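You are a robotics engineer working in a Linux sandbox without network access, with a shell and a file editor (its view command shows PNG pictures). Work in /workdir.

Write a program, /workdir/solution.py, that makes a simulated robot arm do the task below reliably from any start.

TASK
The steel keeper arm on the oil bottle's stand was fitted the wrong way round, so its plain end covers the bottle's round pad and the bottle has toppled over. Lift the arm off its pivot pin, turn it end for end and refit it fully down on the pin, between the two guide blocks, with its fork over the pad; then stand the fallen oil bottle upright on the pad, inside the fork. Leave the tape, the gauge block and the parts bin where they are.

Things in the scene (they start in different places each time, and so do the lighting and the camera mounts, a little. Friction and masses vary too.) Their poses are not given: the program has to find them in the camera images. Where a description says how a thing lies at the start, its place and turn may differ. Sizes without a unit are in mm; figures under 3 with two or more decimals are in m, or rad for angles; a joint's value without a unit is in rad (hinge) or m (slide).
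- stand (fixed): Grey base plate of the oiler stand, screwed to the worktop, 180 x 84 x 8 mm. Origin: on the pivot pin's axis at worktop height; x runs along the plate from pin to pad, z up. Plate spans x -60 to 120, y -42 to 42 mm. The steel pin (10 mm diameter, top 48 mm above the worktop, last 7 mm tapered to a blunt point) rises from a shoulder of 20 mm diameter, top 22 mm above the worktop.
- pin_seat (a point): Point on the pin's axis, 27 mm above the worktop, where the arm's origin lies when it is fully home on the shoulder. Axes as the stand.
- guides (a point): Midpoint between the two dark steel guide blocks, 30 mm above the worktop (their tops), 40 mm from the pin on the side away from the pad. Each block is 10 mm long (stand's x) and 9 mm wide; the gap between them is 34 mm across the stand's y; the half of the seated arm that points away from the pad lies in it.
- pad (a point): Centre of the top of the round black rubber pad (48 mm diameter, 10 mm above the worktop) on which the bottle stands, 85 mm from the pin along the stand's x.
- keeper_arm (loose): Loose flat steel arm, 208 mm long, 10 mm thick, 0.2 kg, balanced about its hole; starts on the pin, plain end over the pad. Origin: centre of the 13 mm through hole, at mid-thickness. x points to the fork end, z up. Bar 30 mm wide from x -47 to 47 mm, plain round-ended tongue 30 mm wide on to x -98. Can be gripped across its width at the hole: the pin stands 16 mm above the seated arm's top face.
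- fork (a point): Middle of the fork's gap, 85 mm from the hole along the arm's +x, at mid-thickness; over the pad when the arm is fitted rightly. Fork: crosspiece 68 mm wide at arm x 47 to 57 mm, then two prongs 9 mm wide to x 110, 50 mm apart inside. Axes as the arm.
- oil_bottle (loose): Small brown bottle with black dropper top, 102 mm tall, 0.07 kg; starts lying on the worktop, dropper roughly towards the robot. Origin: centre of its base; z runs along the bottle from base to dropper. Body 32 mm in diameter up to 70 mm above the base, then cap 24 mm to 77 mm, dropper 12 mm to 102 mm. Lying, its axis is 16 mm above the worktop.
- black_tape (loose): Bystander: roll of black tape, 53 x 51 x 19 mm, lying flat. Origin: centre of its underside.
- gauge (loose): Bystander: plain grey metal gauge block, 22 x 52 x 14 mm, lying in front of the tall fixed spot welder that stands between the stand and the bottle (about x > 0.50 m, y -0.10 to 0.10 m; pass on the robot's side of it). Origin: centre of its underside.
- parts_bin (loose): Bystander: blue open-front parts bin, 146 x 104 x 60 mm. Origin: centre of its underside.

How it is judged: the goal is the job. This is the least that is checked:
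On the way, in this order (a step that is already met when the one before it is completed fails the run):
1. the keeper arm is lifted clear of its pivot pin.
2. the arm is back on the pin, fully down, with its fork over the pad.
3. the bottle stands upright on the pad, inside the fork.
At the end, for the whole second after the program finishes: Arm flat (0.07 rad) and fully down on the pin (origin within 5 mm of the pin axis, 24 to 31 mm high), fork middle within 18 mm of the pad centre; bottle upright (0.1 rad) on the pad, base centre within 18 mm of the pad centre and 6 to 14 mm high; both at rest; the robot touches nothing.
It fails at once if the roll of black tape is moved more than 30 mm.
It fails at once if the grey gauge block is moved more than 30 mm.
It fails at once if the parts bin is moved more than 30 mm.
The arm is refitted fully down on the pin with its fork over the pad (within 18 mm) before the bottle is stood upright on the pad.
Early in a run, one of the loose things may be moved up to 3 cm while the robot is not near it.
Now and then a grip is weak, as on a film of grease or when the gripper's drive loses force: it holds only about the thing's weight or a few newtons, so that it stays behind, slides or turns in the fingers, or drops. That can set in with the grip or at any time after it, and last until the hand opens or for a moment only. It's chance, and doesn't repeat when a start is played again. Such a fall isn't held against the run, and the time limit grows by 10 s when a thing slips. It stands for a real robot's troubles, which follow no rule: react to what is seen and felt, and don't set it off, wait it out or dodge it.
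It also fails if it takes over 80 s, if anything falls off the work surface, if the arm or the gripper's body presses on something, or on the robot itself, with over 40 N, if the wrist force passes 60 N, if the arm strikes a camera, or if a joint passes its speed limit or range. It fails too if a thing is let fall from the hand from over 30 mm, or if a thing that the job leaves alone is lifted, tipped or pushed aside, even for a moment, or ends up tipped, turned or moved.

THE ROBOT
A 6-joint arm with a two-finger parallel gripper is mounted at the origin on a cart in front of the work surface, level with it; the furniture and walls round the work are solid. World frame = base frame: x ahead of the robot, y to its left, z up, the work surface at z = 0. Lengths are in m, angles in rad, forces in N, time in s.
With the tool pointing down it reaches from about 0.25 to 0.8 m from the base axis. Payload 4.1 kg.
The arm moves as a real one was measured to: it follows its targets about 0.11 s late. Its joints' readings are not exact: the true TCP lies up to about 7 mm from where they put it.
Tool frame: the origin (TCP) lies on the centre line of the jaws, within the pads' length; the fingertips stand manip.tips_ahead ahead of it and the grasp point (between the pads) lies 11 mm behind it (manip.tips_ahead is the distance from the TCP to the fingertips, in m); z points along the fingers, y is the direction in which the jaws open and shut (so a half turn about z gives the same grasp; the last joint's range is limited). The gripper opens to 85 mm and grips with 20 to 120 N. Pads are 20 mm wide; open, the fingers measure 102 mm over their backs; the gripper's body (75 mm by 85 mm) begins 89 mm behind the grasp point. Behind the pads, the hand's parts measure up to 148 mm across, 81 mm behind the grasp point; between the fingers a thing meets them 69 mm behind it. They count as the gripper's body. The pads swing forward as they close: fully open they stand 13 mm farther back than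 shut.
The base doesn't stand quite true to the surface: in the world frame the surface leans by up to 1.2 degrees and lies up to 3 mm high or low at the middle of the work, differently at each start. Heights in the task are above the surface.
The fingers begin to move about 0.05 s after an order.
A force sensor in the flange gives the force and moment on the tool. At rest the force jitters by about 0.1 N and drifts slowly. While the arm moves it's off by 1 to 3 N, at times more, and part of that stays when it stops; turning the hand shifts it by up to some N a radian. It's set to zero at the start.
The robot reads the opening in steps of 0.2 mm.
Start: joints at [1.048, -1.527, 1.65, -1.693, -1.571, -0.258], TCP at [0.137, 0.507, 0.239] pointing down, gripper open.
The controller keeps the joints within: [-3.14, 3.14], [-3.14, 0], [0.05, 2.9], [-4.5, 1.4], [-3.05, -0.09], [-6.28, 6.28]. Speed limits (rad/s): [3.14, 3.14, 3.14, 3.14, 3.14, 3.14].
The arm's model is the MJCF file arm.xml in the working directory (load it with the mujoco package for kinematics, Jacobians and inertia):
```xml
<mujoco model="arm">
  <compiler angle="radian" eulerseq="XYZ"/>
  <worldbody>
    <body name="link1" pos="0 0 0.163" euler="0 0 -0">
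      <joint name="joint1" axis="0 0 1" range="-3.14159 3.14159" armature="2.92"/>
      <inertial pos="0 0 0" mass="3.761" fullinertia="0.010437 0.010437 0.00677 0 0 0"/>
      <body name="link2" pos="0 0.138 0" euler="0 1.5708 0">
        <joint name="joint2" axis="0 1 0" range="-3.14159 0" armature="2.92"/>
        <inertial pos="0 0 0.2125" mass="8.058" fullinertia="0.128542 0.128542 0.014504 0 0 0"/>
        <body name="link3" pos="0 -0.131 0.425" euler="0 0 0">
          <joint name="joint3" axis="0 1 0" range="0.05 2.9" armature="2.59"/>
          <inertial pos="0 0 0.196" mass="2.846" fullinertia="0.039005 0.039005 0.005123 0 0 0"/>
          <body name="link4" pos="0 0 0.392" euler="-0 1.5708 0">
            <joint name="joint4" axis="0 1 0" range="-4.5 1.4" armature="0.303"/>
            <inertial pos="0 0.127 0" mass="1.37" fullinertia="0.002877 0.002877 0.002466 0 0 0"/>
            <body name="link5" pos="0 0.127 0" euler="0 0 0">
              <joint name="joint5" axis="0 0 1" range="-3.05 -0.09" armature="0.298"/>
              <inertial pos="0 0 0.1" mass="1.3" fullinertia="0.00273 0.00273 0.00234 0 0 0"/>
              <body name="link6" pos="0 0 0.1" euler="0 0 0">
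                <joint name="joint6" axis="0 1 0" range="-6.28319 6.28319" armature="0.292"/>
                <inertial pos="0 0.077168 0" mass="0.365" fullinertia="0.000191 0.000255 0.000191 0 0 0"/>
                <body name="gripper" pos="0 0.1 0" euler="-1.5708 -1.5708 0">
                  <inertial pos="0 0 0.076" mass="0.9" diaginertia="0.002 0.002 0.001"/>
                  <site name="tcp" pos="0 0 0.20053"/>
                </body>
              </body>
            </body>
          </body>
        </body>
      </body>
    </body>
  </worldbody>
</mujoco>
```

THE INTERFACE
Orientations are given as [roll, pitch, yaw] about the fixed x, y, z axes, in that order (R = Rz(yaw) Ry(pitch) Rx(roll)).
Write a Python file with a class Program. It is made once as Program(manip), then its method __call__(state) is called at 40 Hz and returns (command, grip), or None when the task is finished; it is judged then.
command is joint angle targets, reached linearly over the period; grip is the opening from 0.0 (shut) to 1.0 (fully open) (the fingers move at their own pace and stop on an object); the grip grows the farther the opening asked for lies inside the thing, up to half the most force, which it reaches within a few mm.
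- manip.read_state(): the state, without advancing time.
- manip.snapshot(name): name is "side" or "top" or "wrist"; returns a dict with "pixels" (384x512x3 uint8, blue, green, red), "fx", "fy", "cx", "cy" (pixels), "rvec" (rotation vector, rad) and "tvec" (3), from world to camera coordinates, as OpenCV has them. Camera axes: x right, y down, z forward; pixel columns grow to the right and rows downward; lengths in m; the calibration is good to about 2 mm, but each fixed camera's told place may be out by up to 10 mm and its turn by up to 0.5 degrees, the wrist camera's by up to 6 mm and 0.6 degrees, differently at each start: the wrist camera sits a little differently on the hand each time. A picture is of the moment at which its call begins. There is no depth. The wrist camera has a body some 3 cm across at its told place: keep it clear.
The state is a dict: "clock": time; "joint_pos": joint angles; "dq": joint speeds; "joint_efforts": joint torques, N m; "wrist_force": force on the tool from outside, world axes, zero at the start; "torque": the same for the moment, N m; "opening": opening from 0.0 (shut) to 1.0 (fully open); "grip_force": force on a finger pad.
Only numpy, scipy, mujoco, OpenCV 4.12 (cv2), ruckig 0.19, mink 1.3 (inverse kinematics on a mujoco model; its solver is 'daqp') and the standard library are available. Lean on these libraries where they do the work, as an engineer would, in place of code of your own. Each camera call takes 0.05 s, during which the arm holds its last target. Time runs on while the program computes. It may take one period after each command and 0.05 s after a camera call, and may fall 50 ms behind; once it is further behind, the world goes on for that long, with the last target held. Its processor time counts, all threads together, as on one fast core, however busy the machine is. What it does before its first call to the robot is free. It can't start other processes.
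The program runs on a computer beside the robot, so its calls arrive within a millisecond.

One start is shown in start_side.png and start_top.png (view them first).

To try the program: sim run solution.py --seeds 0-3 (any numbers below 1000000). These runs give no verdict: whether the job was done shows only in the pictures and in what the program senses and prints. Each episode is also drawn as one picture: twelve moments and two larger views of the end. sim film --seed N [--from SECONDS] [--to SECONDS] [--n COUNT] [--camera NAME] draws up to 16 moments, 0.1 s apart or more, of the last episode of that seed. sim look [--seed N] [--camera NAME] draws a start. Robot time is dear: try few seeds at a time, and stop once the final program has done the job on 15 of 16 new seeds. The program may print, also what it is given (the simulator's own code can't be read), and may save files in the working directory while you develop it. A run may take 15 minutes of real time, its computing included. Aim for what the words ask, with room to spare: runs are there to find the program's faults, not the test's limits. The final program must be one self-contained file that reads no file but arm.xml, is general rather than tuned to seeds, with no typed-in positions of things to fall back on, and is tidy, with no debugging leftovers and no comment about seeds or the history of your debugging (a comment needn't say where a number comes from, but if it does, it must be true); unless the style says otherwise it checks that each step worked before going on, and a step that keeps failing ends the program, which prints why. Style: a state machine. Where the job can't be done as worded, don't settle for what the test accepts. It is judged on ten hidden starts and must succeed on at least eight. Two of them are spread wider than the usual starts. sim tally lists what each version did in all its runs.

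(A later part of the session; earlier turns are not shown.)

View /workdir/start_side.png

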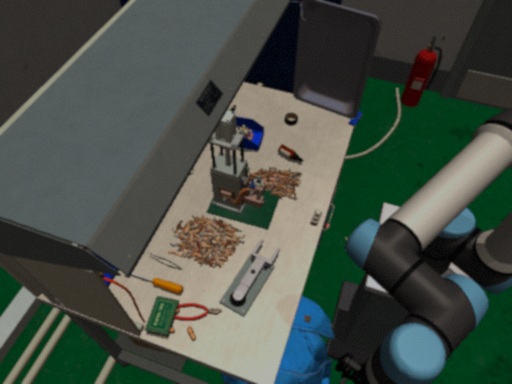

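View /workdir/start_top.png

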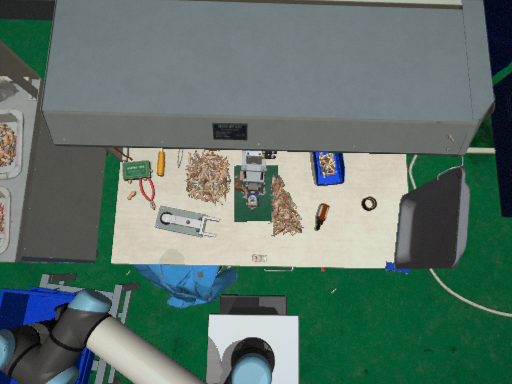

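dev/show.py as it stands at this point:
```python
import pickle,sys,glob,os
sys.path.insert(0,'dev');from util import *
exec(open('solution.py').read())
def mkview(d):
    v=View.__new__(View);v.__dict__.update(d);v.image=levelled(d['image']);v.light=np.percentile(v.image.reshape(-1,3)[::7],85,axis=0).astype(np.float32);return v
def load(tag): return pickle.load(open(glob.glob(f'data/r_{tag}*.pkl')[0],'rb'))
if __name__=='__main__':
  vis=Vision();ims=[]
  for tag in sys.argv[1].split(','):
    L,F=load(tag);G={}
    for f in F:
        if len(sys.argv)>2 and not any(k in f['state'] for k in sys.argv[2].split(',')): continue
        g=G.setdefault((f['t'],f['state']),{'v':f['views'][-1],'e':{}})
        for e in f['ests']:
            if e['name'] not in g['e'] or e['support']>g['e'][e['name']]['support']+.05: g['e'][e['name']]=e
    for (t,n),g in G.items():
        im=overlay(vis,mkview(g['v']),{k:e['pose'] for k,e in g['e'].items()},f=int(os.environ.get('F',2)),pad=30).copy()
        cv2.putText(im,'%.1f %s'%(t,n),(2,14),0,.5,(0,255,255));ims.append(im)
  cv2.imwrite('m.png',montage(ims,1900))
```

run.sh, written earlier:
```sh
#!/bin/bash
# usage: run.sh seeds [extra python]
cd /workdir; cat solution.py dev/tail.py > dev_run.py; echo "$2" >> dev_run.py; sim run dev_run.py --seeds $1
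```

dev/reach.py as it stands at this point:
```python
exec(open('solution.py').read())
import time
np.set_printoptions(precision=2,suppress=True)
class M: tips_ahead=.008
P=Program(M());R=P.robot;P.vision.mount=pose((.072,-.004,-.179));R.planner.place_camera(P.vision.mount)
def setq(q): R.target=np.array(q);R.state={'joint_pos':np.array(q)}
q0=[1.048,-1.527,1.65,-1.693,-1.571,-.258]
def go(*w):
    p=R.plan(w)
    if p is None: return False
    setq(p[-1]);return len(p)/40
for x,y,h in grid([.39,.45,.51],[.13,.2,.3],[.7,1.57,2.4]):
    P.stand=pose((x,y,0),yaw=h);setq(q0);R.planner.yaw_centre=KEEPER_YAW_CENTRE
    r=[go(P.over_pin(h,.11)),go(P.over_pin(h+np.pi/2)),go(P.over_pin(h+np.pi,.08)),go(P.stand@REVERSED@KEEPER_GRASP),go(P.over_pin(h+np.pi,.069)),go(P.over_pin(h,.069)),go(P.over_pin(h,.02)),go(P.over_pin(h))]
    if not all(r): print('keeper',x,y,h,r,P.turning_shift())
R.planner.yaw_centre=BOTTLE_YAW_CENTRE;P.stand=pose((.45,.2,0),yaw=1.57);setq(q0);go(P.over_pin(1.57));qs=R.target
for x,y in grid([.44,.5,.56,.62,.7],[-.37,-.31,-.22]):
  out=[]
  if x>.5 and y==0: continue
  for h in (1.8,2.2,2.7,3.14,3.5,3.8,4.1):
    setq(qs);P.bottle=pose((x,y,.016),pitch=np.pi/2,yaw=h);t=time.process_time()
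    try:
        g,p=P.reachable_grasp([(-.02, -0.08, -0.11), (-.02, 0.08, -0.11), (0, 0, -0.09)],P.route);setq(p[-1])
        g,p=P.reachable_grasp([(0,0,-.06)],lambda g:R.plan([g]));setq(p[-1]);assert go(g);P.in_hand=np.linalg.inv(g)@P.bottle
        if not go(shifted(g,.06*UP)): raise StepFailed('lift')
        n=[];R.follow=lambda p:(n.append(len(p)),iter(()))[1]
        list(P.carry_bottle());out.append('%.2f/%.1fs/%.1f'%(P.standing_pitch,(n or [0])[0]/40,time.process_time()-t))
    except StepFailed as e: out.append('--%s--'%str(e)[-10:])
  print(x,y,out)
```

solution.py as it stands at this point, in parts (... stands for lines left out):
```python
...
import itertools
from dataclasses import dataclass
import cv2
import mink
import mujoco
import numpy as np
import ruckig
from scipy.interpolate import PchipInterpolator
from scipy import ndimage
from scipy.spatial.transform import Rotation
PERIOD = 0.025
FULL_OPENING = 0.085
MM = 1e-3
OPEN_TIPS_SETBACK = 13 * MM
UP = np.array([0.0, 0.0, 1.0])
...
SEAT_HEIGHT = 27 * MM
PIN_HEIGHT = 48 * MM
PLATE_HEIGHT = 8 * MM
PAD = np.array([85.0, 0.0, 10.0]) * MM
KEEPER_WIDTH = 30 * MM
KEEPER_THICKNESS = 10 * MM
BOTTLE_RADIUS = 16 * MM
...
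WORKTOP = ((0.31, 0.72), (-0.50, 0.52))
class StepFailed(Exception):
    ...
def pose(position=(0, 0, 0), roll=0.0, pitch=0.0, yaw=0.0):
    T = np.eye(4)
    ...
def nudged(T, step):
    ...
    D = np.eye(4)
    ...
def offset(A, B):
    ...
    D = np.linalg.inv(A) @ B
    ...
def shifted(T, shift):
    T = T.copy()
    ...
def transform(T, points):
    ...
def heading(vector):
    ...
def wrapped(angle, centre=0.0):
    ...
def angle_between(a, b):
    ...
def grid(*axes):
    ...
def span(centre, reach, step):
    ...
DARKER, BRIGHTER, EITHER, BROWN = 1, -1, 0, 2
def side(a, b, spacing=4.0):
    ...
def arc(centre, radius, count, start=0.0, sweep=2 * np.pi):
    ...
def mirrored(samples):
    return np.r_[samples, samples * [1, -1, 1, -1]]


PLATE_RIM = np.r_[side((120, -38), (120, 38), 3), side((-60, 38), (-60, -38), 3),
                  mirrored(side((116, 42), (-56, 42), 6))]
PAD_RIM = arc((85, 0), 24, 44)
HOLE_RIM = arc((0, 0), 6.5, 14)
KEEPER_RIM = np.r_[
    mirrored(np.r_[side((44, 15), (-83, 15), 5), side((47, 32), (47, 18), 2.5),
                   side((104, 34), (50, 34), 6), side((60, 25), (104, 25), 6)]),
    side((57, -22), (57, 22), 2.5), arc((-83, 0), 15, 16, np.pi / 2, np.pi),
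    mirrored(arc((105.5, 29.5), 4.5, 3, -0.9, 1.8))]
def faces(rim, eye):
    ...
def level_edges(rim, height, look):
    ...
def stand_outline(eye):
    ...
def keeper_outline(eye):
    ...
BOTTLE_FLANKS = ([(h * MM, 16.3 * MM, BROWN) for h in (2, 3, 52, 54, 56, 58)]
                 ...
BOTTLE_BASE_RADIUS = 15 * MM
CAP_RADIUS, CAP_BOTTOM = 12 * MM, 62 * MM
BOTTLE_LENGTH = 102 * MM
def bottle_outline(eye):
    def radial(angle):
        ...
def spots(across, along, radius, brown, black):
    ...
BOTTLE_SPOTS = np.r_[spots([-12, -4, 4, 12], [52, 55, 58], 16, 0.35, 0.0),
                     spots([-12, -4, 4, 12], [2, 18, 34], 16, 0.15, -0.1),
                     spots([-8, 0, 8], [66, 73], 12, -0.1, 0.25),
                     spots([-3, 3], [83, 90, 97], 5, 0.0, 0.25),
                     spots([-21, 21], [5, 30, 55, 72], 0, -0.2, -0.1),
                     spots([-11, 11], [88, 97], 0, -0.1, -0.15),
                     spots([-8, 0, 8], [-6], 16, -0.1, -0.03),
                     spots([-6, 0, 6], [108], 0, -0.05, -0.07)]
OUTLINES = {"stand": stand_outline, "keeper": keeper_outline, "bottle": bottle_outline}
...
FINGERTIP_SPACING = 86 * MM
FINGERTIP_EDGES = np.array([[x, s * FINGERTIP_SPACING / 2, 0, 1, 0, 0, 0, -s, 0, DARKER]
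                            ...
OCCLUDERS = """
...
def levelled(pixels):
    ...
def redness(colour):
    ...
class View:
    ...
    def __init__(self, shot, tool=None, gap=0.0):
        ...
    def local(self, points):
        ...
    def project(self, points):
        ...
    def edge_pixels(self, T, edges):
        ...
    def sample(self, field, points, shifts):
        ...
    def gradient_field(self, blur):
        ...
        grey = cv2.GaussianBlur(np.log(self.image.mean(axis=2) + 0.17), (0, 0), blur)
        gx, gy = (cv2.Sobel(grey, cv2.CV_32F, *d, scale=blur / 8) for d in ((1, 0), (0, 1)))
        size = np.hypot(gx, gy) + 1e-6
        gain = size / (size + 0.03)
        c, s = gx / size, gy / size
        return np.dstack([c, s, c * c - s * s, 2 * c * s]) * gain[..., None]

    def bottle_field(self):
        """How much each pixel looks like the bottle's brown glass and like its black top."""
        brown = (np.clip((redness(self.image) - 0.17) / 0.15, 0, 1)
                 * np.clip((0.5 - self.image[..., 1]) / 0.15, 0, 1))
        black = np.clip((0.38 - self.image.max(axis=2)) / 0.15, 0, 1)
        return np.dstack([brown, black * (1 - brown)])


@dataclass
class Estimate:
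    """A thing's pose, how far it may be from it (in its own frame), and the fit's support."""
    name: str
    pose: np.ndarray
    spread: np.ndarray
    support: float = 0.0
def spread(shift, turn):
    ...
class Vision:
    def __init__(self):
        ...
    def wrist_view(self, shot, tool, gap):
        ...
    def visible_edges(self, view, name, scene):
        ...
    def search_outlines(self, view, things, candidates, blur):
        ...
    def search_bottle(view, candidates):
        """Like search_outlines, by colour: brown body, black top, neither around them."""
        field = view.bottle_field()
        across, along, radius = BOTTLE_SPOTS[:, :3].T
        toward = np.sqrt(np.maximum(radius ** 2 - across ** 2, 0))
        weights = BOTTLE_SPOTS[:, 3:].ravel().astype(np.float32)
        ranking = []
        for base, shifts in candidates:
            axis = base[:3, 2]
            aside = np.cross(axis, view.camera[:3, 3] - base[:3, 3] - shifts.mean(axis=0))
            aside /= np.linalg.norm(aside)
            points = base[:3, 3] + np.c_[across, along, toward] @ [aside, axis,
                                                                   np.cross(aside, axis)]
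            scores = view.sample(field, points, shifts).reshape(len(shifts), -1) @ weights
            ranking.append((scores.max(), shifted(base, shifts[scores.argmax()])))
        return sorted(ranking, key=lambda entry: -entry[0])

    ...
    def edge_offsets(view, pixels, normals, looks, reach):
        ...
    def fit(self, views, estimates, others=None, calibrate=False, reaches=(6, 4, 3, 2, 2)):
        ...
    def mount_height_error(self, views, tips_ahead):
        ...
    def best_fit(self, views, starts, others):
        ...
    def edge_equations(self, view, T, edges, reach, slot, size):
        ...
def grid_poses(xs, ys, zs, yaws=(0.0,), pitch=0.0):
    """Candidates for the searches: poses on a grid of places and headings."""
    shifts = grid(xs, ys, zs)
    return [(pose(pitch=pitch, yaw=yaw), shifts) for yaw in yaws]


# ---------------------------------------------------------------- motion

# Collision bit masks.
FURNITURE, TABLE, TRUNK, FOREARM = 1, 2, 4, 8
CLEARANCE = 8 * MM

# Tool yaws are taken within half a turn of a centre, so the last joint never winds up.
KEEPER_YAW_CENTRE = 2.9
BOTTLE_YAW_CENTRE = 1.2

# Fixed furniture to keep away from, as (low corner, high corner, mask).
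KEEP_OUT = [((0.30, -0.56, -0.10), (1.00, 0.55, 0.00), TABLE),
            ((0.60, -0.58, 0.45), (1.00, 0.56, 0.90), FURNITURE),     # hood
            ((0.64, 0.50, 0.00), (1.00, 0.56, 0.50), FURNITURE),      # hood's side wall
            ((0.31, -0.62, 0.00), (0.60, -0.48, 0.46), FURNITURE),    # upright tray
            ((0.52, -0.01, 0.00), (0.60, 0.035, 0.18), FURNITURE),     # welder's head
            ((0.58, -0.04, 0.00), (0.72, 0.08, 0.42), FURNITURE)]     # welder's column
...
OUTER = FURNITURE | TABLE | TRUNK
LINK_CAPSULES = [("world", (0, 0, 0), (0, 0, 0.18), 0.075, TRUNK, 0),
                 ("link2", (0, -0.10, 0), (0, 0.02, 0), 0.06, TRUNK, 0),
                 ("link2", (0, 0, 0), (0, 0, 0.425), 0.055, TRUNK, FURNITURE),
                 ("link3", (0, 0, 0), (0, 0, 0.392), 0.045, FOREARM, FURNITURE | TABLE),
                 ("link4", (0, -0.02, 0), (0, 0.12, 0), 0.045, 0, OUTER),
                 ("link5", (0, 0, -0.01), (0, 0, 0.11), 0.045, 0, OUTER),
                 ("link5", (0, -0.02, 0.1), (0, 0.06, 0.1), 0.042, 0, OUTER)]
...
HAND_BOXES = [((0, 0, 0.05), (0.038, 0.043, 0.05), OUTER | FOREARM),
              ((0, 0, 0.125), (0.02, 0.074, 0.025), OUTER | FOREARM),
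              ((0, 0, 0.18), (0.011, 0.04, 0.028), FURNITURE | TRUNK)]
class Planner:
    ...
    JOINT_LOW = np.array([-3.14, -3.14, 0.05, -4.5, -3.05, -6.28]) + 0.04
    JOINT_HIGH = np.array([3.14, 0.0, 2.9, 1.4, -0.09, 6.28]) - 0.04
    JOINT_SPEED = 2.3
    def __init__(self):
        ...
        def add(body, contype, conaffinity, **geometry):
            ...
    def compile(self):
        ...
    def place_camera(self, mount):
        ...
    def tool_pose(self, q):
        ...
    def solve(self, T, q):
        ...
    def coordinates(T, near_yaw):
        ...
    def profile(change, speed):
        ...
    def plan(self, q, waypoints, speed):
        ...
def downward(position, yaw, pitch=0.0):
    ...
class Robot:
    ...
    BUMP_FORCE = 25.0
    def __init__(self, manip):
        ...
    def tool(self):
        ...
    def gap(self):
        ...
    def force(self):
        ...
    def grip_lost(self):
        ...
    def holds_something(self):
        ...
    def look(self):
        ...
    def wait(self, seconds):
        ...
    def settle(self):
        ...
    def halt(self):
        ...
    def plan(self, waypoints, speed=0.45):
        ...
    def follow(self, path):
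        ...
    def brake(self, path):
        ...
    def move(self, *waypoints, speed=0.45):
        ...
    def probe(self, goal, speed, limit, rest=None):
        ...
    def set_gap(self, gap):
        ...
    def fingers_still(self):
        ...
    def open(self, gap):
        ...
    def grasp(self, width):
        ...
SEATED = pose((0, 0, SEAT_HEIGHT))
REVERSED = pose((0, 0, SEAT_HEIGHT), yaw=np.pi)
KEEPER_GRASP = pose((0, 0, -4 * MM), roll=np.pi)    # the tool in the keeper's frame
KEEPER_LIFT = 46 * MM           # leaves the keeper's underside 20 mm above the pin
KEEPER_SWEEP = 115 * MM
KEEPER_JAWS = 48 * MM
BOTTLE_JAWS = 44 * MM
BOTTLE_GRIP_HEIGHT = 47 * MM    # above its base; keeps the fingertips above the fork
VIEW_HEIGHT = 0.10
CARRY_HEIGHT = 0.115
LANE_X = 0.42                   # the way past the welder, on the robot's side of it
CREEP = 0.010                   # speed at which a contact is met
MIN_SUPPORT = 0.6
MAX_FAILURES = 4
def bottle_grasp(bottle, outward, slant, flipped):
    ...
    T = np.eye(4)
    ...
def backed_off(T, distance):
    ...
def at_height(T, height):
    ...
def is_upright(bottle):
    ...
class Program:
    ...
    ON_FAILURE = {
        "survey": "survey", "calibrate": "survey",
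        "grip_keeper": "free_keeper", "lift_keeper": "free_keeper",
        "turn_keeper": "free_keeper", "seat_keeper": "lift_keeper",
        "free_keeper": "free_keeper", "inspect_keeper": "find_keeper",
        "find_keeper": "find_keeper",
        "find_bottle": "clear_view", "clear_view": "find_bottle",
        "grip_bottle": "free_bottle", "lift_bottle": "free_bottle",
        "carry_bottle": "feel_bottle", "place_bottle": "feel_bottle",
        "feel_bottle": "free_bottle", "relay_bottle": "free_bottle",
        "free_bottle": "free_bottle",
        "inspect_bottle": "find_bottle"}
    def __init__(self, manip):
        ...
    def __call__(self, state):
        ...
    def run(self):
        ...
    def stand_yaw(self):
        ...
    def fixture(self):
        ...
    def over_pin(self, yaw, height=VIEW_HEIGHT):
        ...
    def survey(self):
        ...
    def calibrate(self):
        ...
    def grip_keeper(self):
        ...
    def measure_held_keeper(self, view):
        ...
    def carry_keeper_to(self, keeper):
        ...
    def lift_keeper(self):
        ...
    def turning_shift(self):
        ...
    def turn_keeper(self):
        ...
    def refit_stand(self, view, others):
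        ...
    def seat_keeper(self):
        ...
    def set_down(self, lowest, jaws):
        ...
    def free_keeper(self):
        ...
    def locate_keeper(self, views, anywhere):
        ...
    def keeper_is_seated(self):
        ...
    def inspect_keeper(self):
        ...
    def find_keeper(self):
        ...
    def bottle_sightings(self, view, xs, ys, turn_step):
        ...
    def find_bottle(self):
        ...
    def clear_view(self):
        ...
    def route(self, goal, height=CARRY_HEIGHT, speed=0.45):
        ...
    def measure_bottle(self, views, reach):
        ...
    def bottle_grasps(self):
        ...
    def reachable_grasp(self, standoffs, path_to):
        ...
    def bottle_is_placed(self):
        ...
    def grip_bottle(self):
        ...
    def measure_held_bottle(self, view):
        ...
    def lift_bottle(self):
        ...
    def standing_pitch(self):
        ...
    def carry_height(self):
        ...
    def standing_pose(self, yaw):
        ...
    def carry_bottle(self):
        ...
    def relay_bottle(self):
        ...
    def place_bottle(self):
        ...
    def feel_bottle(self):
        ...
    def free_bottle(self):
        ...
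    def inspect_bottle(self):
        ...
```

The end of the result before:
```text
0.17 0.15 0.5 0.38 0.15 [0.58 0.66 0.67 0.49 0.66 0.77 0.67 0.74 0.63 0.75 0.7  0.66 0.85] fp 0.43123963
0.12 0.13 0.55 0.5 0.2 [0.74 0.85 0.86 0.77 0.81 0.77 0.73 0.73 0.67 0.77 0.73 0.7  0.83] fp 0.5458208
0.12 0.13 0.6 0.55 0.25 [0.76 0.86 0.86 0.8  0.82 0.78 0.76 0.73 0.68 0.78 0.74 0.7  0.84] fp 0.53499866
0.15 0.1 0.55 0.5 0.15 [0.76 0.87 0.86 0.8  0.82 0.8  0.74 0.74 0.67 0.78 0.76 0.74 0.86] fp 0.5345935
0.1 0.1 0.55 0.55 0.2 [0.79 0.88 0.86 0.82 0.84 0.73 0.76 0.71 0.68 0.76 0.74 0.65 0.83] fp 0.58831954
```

```bash
cd /workdir; python - <<'E'
s=open('solution.py').read()
def rep(a,b):
    global s
    assert s.count(a)==1,(a,s.count(a)); s=s.replace(a,b)
a=s.index("    def bottle_field");b=s.index("@dataclass")
s=s[:a]+'''    def bottle_field(self):
        """How much each pixel looks brown, black, and black under glare."""
        brown = (np.clip((redness(self.image) - 0.15) / 0.1, 0, 1)
                 * np.clip((0.55 - self.image[..., 1]) / 0.15, 0, 1))
        brightness = self.image.max(axis=2)
        return np.dstack([brown] + [np.clip((level - brightness) / 0.15, 0, 1) * (1 - brown)
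                                    for level in (0.33, 0.5)])


'''+s[b:]
rep('''        weights = BOTTLE_SPOTS[:, 3:].ravel().astype(np.float32)
''','''        weights = np.float32([(BOTTLE_SPOTS[:, [3, 4, 4]] * use).ravel()
                              for use in ((1, 1, 0), (1, 0, 1))]).T
''')
rep('''            scores = view.sample(field, points, shifts).reshape(len(shifts), -1) @ weights
''','''            samples = view.sample(field, points, shifts)
            scores = (samples.reshape(len(shifts), -1) @ weights).max(axis=1)
''')
rep("arc((105.5, 29.5), 4.5, 3","arc((104.6, 29.5), 4.5, 3")
rep('''            ((0.31, -0.62, 0.00), (0.60, -0.48, 0.46), FURNITURE),    # upright tray
''','''            ((0.31, -0.62, 0.00), (0.44, -0.485, 0.46), FURNITURE),   # upright tray, front
            ((0.44, -0.62, 0.00), (0.60, -0.50, 0.46), FURNITURE),    # upright tray, back
''')
open('solution.py','w').write(s)
E
dev/run.sh 111; dev/run.sh 122; dev/run.sh 128
```

```text
seed 111: ran (22.84 s, 2.57 s of it while the program computed)
  peaks (forces smoothed over 0.04 s; joint_speed as a share of its limit): {'wrist_N': 10.16, 'joint_speed': 0.63}
  printed:
    tag 2255789_2135
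    0.0 survey gap 84.9 gf 0
    0.9 calibrate gap 84.9 gf 0
         fit stand sup 0.96 d=[1.1 3.1 0.6] mm [-0.    -0.    -0.009]
         fit keeper sup 0.90 d=[-0.7 -3.3  2.7] mm [ 0.001 -0.005  0.022]
         height err -1.3 mount [ 0.0729 -0.0093 -0.179 ]
    5.8 grip_keeper gap 84.9 gf 0 [ 0.454  0.28   0.002 -0.159  0.987  0.     0.    -0.     1.   ]
    7.9 lift_keeper gap 26.0 gf 61
         best keeper #0 of [0.64 0.52 0.48] d0=[-1.   0.6  0.2] [ 0. -0.  0.]
    8.8 turn_keeper gap 26.0 gf 60
    11.2 seat_keeper gap 26.0 gf 60
         best keeper #0 of [0.67 0.69 0.69] d0=[-0.1 -0.   0.3] [-0. -0.  0.]
         fit stand sup 1.00 d=[-0.   0.3 -0.1] mm [-0.     0.001  0.001]
         contact [-1.1 -0.3  6. ] short of goal 6.8
    14.3 inspect_keeper gap 48.1 gf 0
         fit keeper sup 0.90 d=[ 0.3 -0.   1.1] mm [ 0.001 -0.    -0.004]
    15.4 find_bottle gap 48.1 gf 0
    15.8 grip_bottle gap 48.1 gf 0
    15.8 s: grip_bottle failed: the bottle is out of reach
    16.1 free_bottle gap 48.1 gf 0
    17.4 find_bottle gap 58.9 gf 0
    17.6 grip_bottle gap 58.9 gf 0
    17.6 s: grip_bottle failed: the bottle is out of reach
    17.9 free_bottle gap 58.9 gf 0
    19.2 find_bottle gap 58.9 gf 0
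    19.5 grip_bottle gap 58.9 gf 0
    19.5 s: grip_bottle failed: the bottle is out of reach
    19.8 free_bottle gap 58.9 gf 0
    21.1 find_bottle gap 58.9 gf 0
    21.3 grip_bottle gap 58.9 gf 0
    21.3 s: grip_bottle failed: the bottle is out of reach
    Giving up: grip_bottle failed 4 times.
    bottle scores [0.79, 0.45, 0.83, 0.44, 0.8, 0.45, 0.81, 0.45]
    final bottle [-770.9221  139.9375    4.1308] [-0.99    0.1411 -0.    ] keeper [ 0.0003 -0.      0.0011  0.0011 -0.0001 -0.0039]
seed 111 drawn, picture: /workdir/pics/film_10_111.png
1 run
seed 122: ran (31.57 s, 1.43 s of it while the program computed)
  peaks (forces smoothed over 0.04 s; joint_speed as a share of its limit): {'wrist_N': 9.25, 'joint_speed': 0.64}
  printed:
    tag 2256237_2157
    0.0 survey gap 84.9 gf 0
    1.0 calibrate gap 84.9 gf 0
         fit stand sup 0.89 d=[ 0.1  0.9 -3.1] mm [-0.001  0.001  0.026]
         fit keeper sup 0.86 d=[ 0.1 -1.  -1.9] mm [ 0.001 -0.002  0.005]
         height err -3.8 mount [ 0.0735 -0.0091 -0.1803]
    6.0 grip_keeper gap 84.9 gf 0 [ 0.512  0.186  0.001  0.338  0.941 -0.001 -0.     0.001  1.   ]
    8.2 lift_keeper gap 26.0 gf 61
         best keeper #2 of [0.7  0.73 0.81] d0=[-0.2  0.6 -1. ] [ 0.   -0.04 -0.  ]
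    9.2 turn_keeper gap 26.0 gf 61
    11.5 seat_keeper gap 26.0 gf 61
         best keeper #0 of [0.83 0.69 0.74] d0=[-0.  -0.1 -0.1] [0. 0. 0.]
         fit stand sup 0.95 d=[ 0.2  0.3 -0.1] mm [-0.  0.  0.]
         contact [-1.8 -0.3  7. ] short of goal 4.7
    14.8 inspect_keeper gap 48.1 gf 0
         fit keeper sup 0.78 d=[-0.6  0.1  0.1] mm [0.    0.006 0.007]
    15.9 find_bottle gap 48.1 gf 0
    16.3 grip_bottle gap 48.1 gf 0
         best bottle #0 of [0.92] d0=[-2.4  1.5  0.7] [ 0.04 -0.   -0.  ]
         best bottle #0 of [0.75] d0=[-7.1  2.3  1.9] [ 0.04 -0.   -0.  ]
    21.9 lift_bottle gap 27.0 gf 62 [ 0.665 -0.143  0.023 -0.002 -0.    -1.    -0.985 -0.175  0.002]
         best bottle #0 of [0.97 0.97 0.77 0.55 0.55] d0=[ 0.  -0.3 -0.8] [-0. -0. -0.]
    22.7 carry_bottle gap 27.0 gf 62
    25.9 place_bottle gap 27.0 gf 62
         best bottle #0 of [1.   0.55 0.88 0.55 1.  ] d0=[ 0.7 -0.1 -0.7] [-0. -0. -0.]
         fit stand sup 0.82 d=[-0.3  1.4 -0.2] mm [ 0.     0.    -0.001]
         contact [-0.3  0.8  5.5] short of goal 9.2
    29.0 inspect_bottle gap 43.9 gf 0
         best bottle #0 of [0.84 0.84] d0=[-0.7  1.2  0.3] [-0.   -0.01 -0.  ]
    Done after 30.2 s.
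    bottle scores [0.85, 0.36, 0.94, 0.34, 0.95, 0.32, 0.87, 0.88, 0.92]
    final bottle [-0.707   1.1507  0.2639] [-0.0061 -0.0065  1.    ] keeper [-0.0003 -0.0013  0.0003 -0.0003  0.0058  0.0072]
seed 122 drawn, picture: /workdir/pics/film_11_122.png
1 run
seed 128: ran (32.82 s, 1.32 s of it while the program computed)
  peaks (forces smoothed over 0.04 s; joint_speed as a share of its limit): {'wrist_N': 10.76, 'joint_speed': 0.63}
  printed:
    tag 2256811_2179
    0.0 survey gap 84.9 gf 0
    1.0 calibrate gap 84.9 gf 0
         fit stand sup 0.95 d=[-5.4  4.   3. ] mm [ 0.001 -0.003 -0.006]
         fit keeper sup 0.87 d=[ 5.6 -3.7  3.5] mm [0.    0.001 0.018]
         height err -1.8 mount [ 0.0686 -0.0106 -0.1785]
    5.7 grip_keeper gap 84.9 gf 0 [ 0.383  0.306  0.005  0.136  0.991  0.003  0.001 -0.004  1.   ]
    7.8 lift_keeper gap 26.0 gf 61
         best keeper #0 of [0.74 0.76 0.47] d0=[ 0.2  0.2 -0.2] [-0. -0.  0.]
    8.7 turn_keeper gap 26.0 gf 60
    11.1 seat_keeper gap 26.0 gf 60
         best keeper #0 of [0.83 0.8  0.83] d0=[ 0.2 -0.   0.2] [-0. -0. -0.]
         fit stand sup 1.00 d=[ 0.2 -0.1 -0.2] mm [ 0.  0. -0.]
         contact [-1.  -1.5  7.7] short of goal 4.9
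    14.4 inspect_keeper gap 48.1 gf 0
         fit keeper sup 0.88 d=[-0.6  0.2 -0.6] mm [ 0.001 -0.003  0.002]
    15.5 find_bottle gap 48.1 gf 0
    15.8 grip_bottle gap 48.1 gf 0
         best bottle #0 of [0.92] d0=[-3.2  2.2  1.6] [ 0.02 -0.    0.  ]
         best bottle #0 of [0.8] d0=[-0.5  0.9 -0.9] [ 0.02  0.01 -0.  ]
    22.5 lift_bottle gap 27.6 gf 61 [ 0.46  -0.352  0.017  0.009 -0.003 -1.    -0.934  0.356 -0.01 ]
         best bottle #0 of [0.97 0.55 0.55 0.52 0.42] d0=[-0.8  0.2  0. ] [-0.    0.01 -0.  ]
    23.4 carry_bottle gap 27.6 gf 61
    27.0 place_bottle gap 27.6 gf 61
         best bottle #0 of [0.77 0.55 0.55 0.48 0.35] d0=[-0.3 -0.3 -0.1] [-0.01  0.01  0.  ]
         fit stand sup 0.79 d=[-0.7  1.7 -0.2] mm [-0.     0.001  0.001]
         contact [-1.  -0.2  6.2] short of goal 7.5
    30.3 inspect_bottle gap 43.9 gf 0
         best bottle #0 of [0.7  0.66] d0=[-1.2  0.8  0.1] [-0.   -0.01  0.  ]
    Done after 31.5 s.
    bottle scores [0.86, 0.4, 0.94, 0.23, 0.91, 0.31, 0.83, 0.82, 0.8]
    final bottle [-1.2087  0.7784  0.1261] [-0.001  -0.011   0.9999] keeper [ 0.0001 -0.0015 -0.0005  0.0008 -0.0032  0.0011]
seed 128 drawn, picture: /workdir/pics/film_12_128.png
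1 run
```

View /workdir/pics/film_10_111.png

```bash
cd /workdir; sim film --seed 122 --from 18 --to 24.5 --n 12 --camera wrist; F=2 python dev/show.py 2255789_2135,2256237_2157 keeper,grip_b
```

View /workdir/m.png

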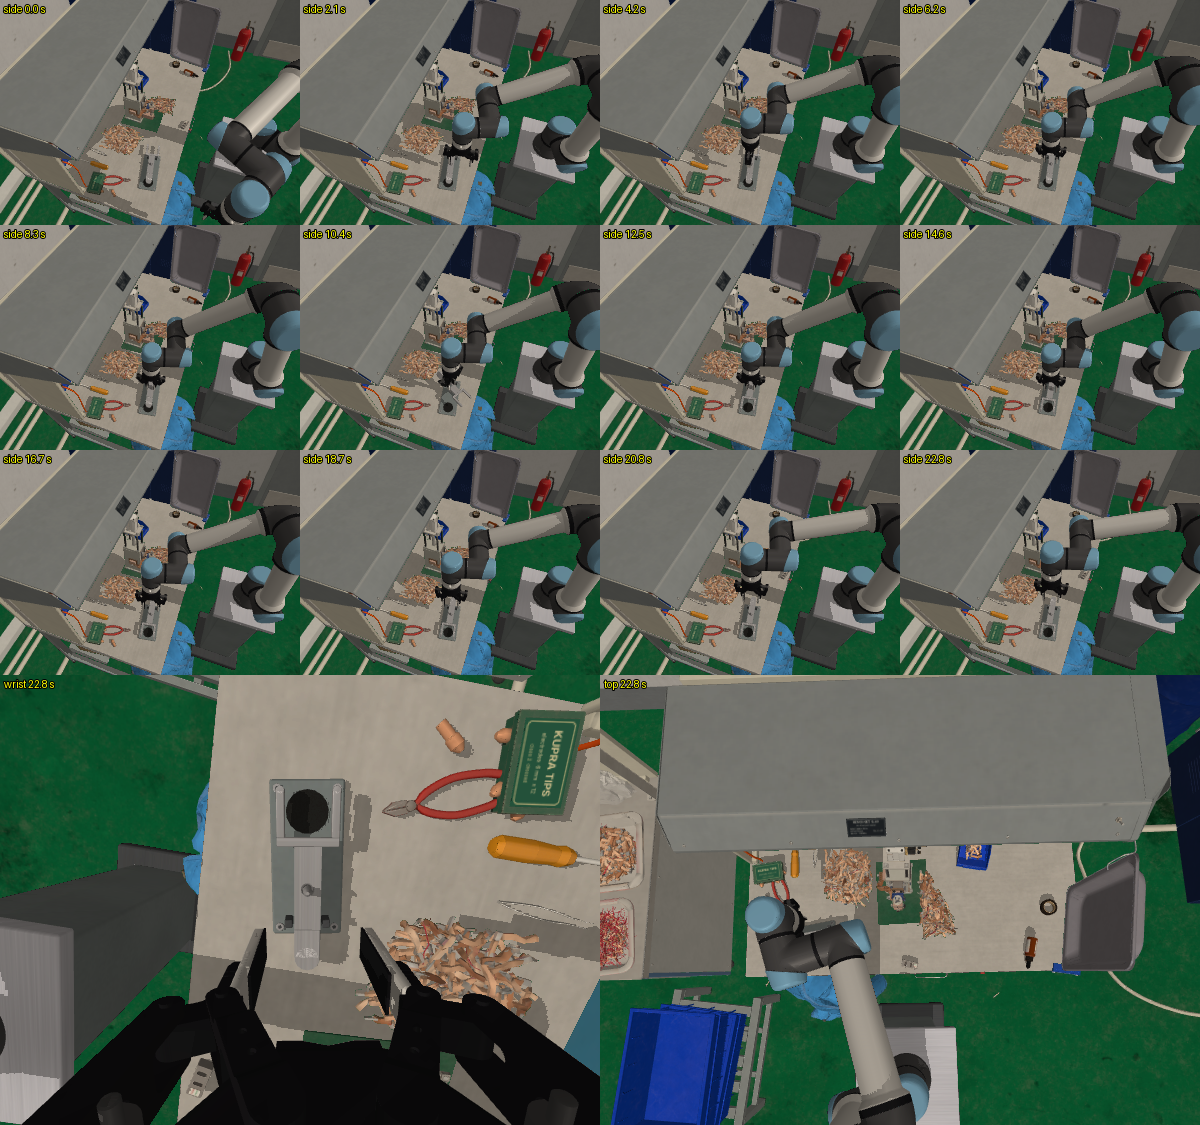

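```text
picture: /workdir/pics/part_0_122.png
```

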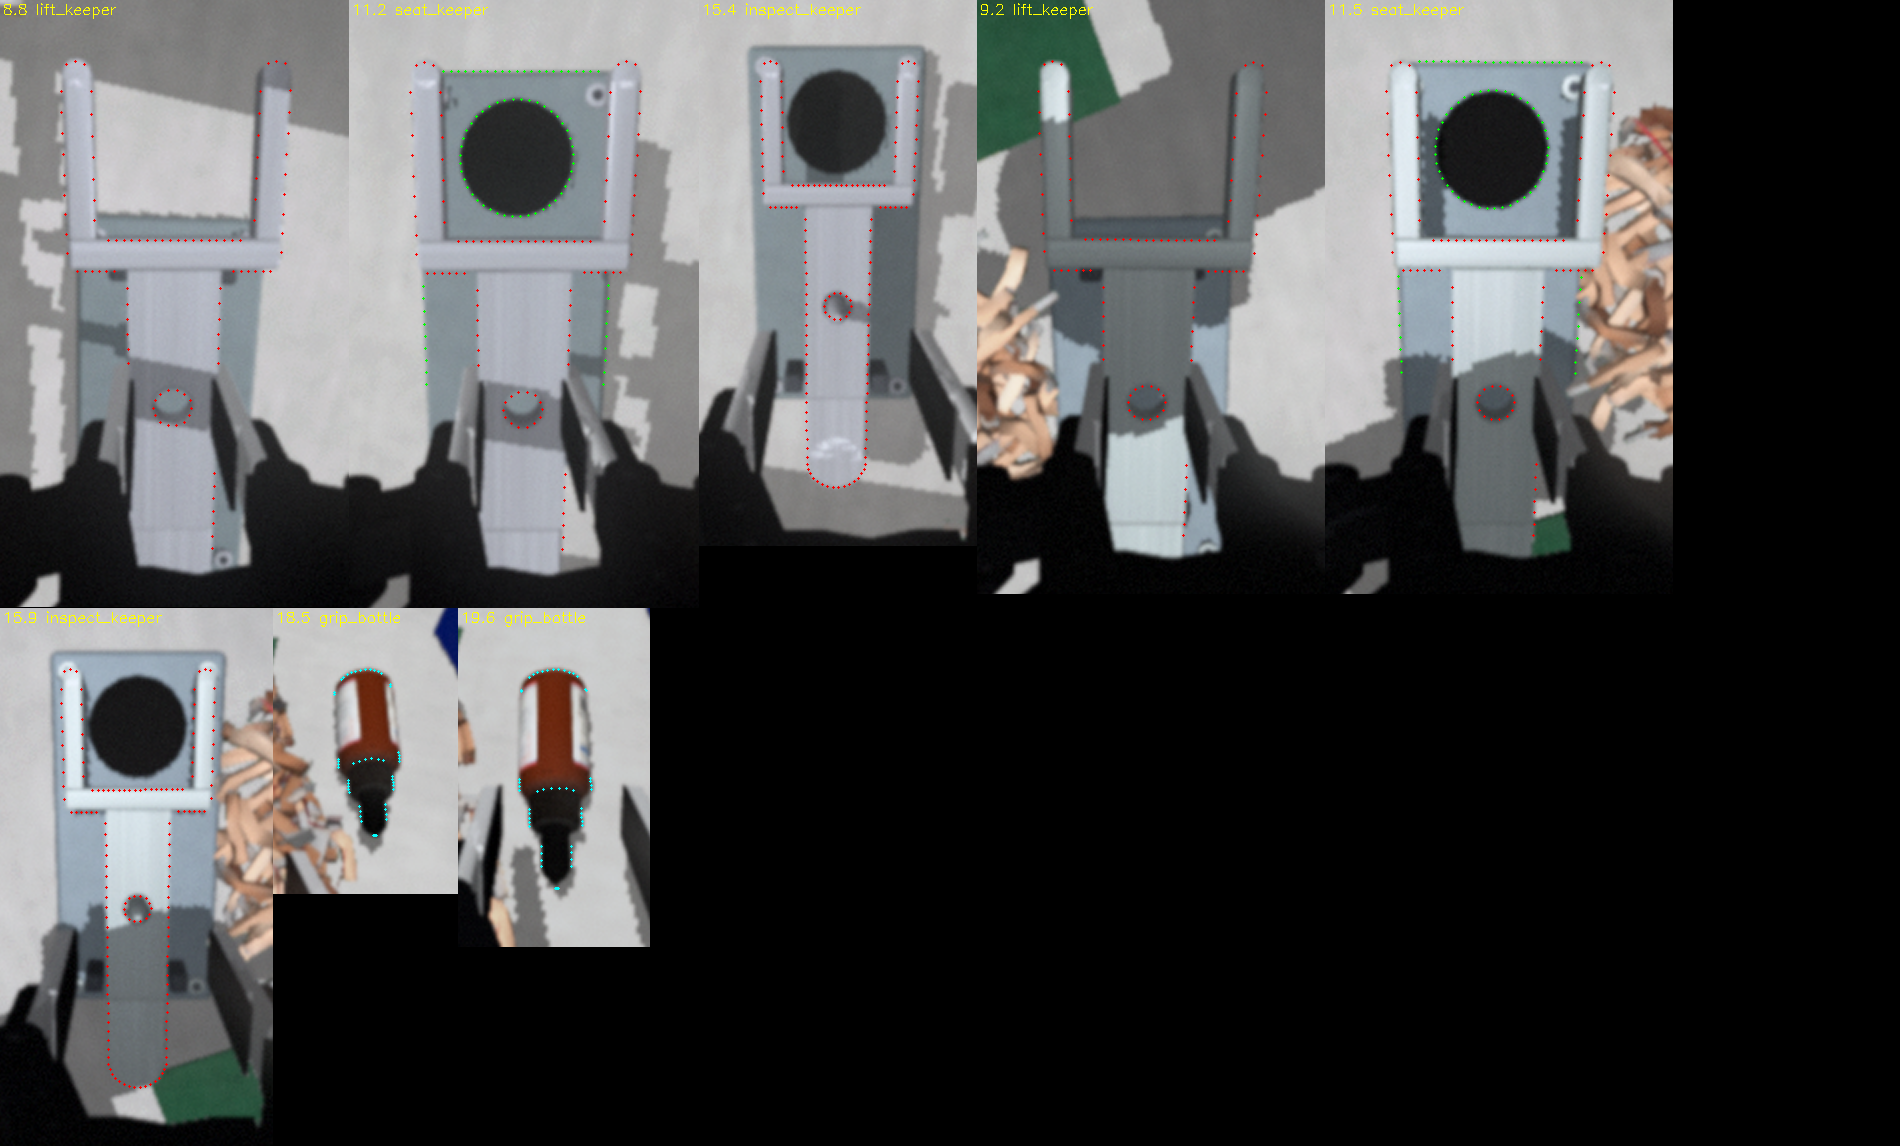

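```bash
cd /workdir; cat > dev/reach2.py <<'E'
exec(open('dev/reach.py').read().split("for x,y,h in grid")[0])
R.planner.yaw_centre=BOTTLE_YAW_CENTRE;P.stand=pose((.45,.2,0),yaw=1.57);setq(q0);go(P.over_pin(1.57));qs=R.target
P.bottle=pose((.425,-.419,.016),pitch=np.pi/2,yaw=3.0);pl=R.planner
for g in P.bottle_grasps():
    r=pl.solve(g,[-1,-1.3,2.1,-2.6,-1.3,-.8]);d=pl.configuration.data
    print(r is not None,pl.configuration.q,[(int(c.geom1),int(c.geom2),round(c.dist,3),c.pos.round(2)) for c in d.contact])
E
python dev/reach2.py; sim look --seed 111 --camera side; sim look --seed 111 --camera top; python -c "
import cv2,glob,os,numpy as np
f=sorted(glob.glob('pics/look_*'),key=os.path.getmtime)[-2:]
a,b=[cv2.imread(x) for x in f]
cv2.imwrite('m.png',np.hstack([cv2.resize(a[0:180,230:410],None,fx=5,fy=5,interpolation=2),cv2.resize(b[120:300,330:510],None,fx=5,fy=5,interpolation=2)]))"
```

View /workdir/m.png

```text
False [-1.48 -1.25  2.38 -2.93 -0.83 -1.25] [(3, 15, 0.008, array([ 0.31, -0.48,  0.05])), (3, 15, 0.008, array([ 0.31, -0.48,  0.1 ])), (3, 15, 0.002, array([ 0.35, -0.48,  0.07])), (3, 15, 0.006, array([ 0.32, -0.48,  0.04])), (3, 15, 0.007, array([ 0.31, -0.48,  0.1 ]))]
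False [-1.39 -1.3   2.32 -2.8  -0.99 -1.19] [(3, 15, 0.008, array([ 0.31, -0.48,  0.07])), (3, 15, 0.008, array([ 0.31, -0.48,  0.1 ])), (3, 15, 0.001, array([ 0.36, -0.48,  0.07])), (3, 15, 0.006, array([ 0.32, -0.48,  0.05])), (3, 15, 0.005, array([ 0.33, -0.48,  0.11]))]
False [-1.31 -1.32  2.23 -2.68 -1.14 -1.13] [(3, 15, 0.008, array([ 0.31, -0.48,  0.09])), (3, 15, 0.008, array([ 0.31, -0.48,  0.1 ])), (3, 15, 0.0, array([ 0.36, -0.48,  0.07])), (3, 15, 0.005, array([ 0.33, -0.48,  0.05])), (3, 15, 0.003, array([ 0.34, -0.48,  0.12]))]
False [-1.23 -1.32  2.14 -2.55 -1.29 -1.06] [(3, 15, -0.001, array([ 0.37, -0.49,  0.07])), (3, 15, 0.004, array([ 0.33, -0.48,  0.06])), (3, 15, 0.001, array([ 0.36, -0.48,  0.12])), (3, 15, 0.007, array([ 0.32, -0.48,  0.1 ]))]
False [-1.07 -1.23  1.92 -2.26 -1.57 -0.93] [(3, 15, -0.003, array([ 0.39, -0.49,  0.06])), (3, 15, 0.002, array([ 0.35, -0.48,  0.06])), (3, 15, -0.003, array([ 0.39, -0.49,  0.11])), (3, 15, 0.002, array([ 0.35, -0.48,  0.11]))]
False [-1.07 -1.23  1.92 -2.26 -1.57  2.21] [(3, 15, -0.003, array([ 0.39, -0.49,  0.06])), (3, 15, 0.002, array([ 0.35, -0.48,  0.06])), (3, 15, -0.003, array([ 0.39, -0.49,  0.11])), (3, 15, 0.002, array([ 0.35, -0.48,  0.11]))]
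False [-0.94 -1.08  1.67 -1.93 -1.81  2.37] [(11, 3, 0.008, array([ 0.31, -0.48,  0.32])), (3, 15, -0.008, array([ 0.42, -0.49,  0.1 ])), (3, 15, -0.003, array([ 0.38, -0.49,  0.11])), (3, 15, -0.006, array([ 0.4 , -0.49,  0.05])), (3, 15, -0.0, array([ 0.37, -0.49,  0.06]))]
picture: /workdir/pics/look_50.png
picture: /workdir/pics/look_51.png
```

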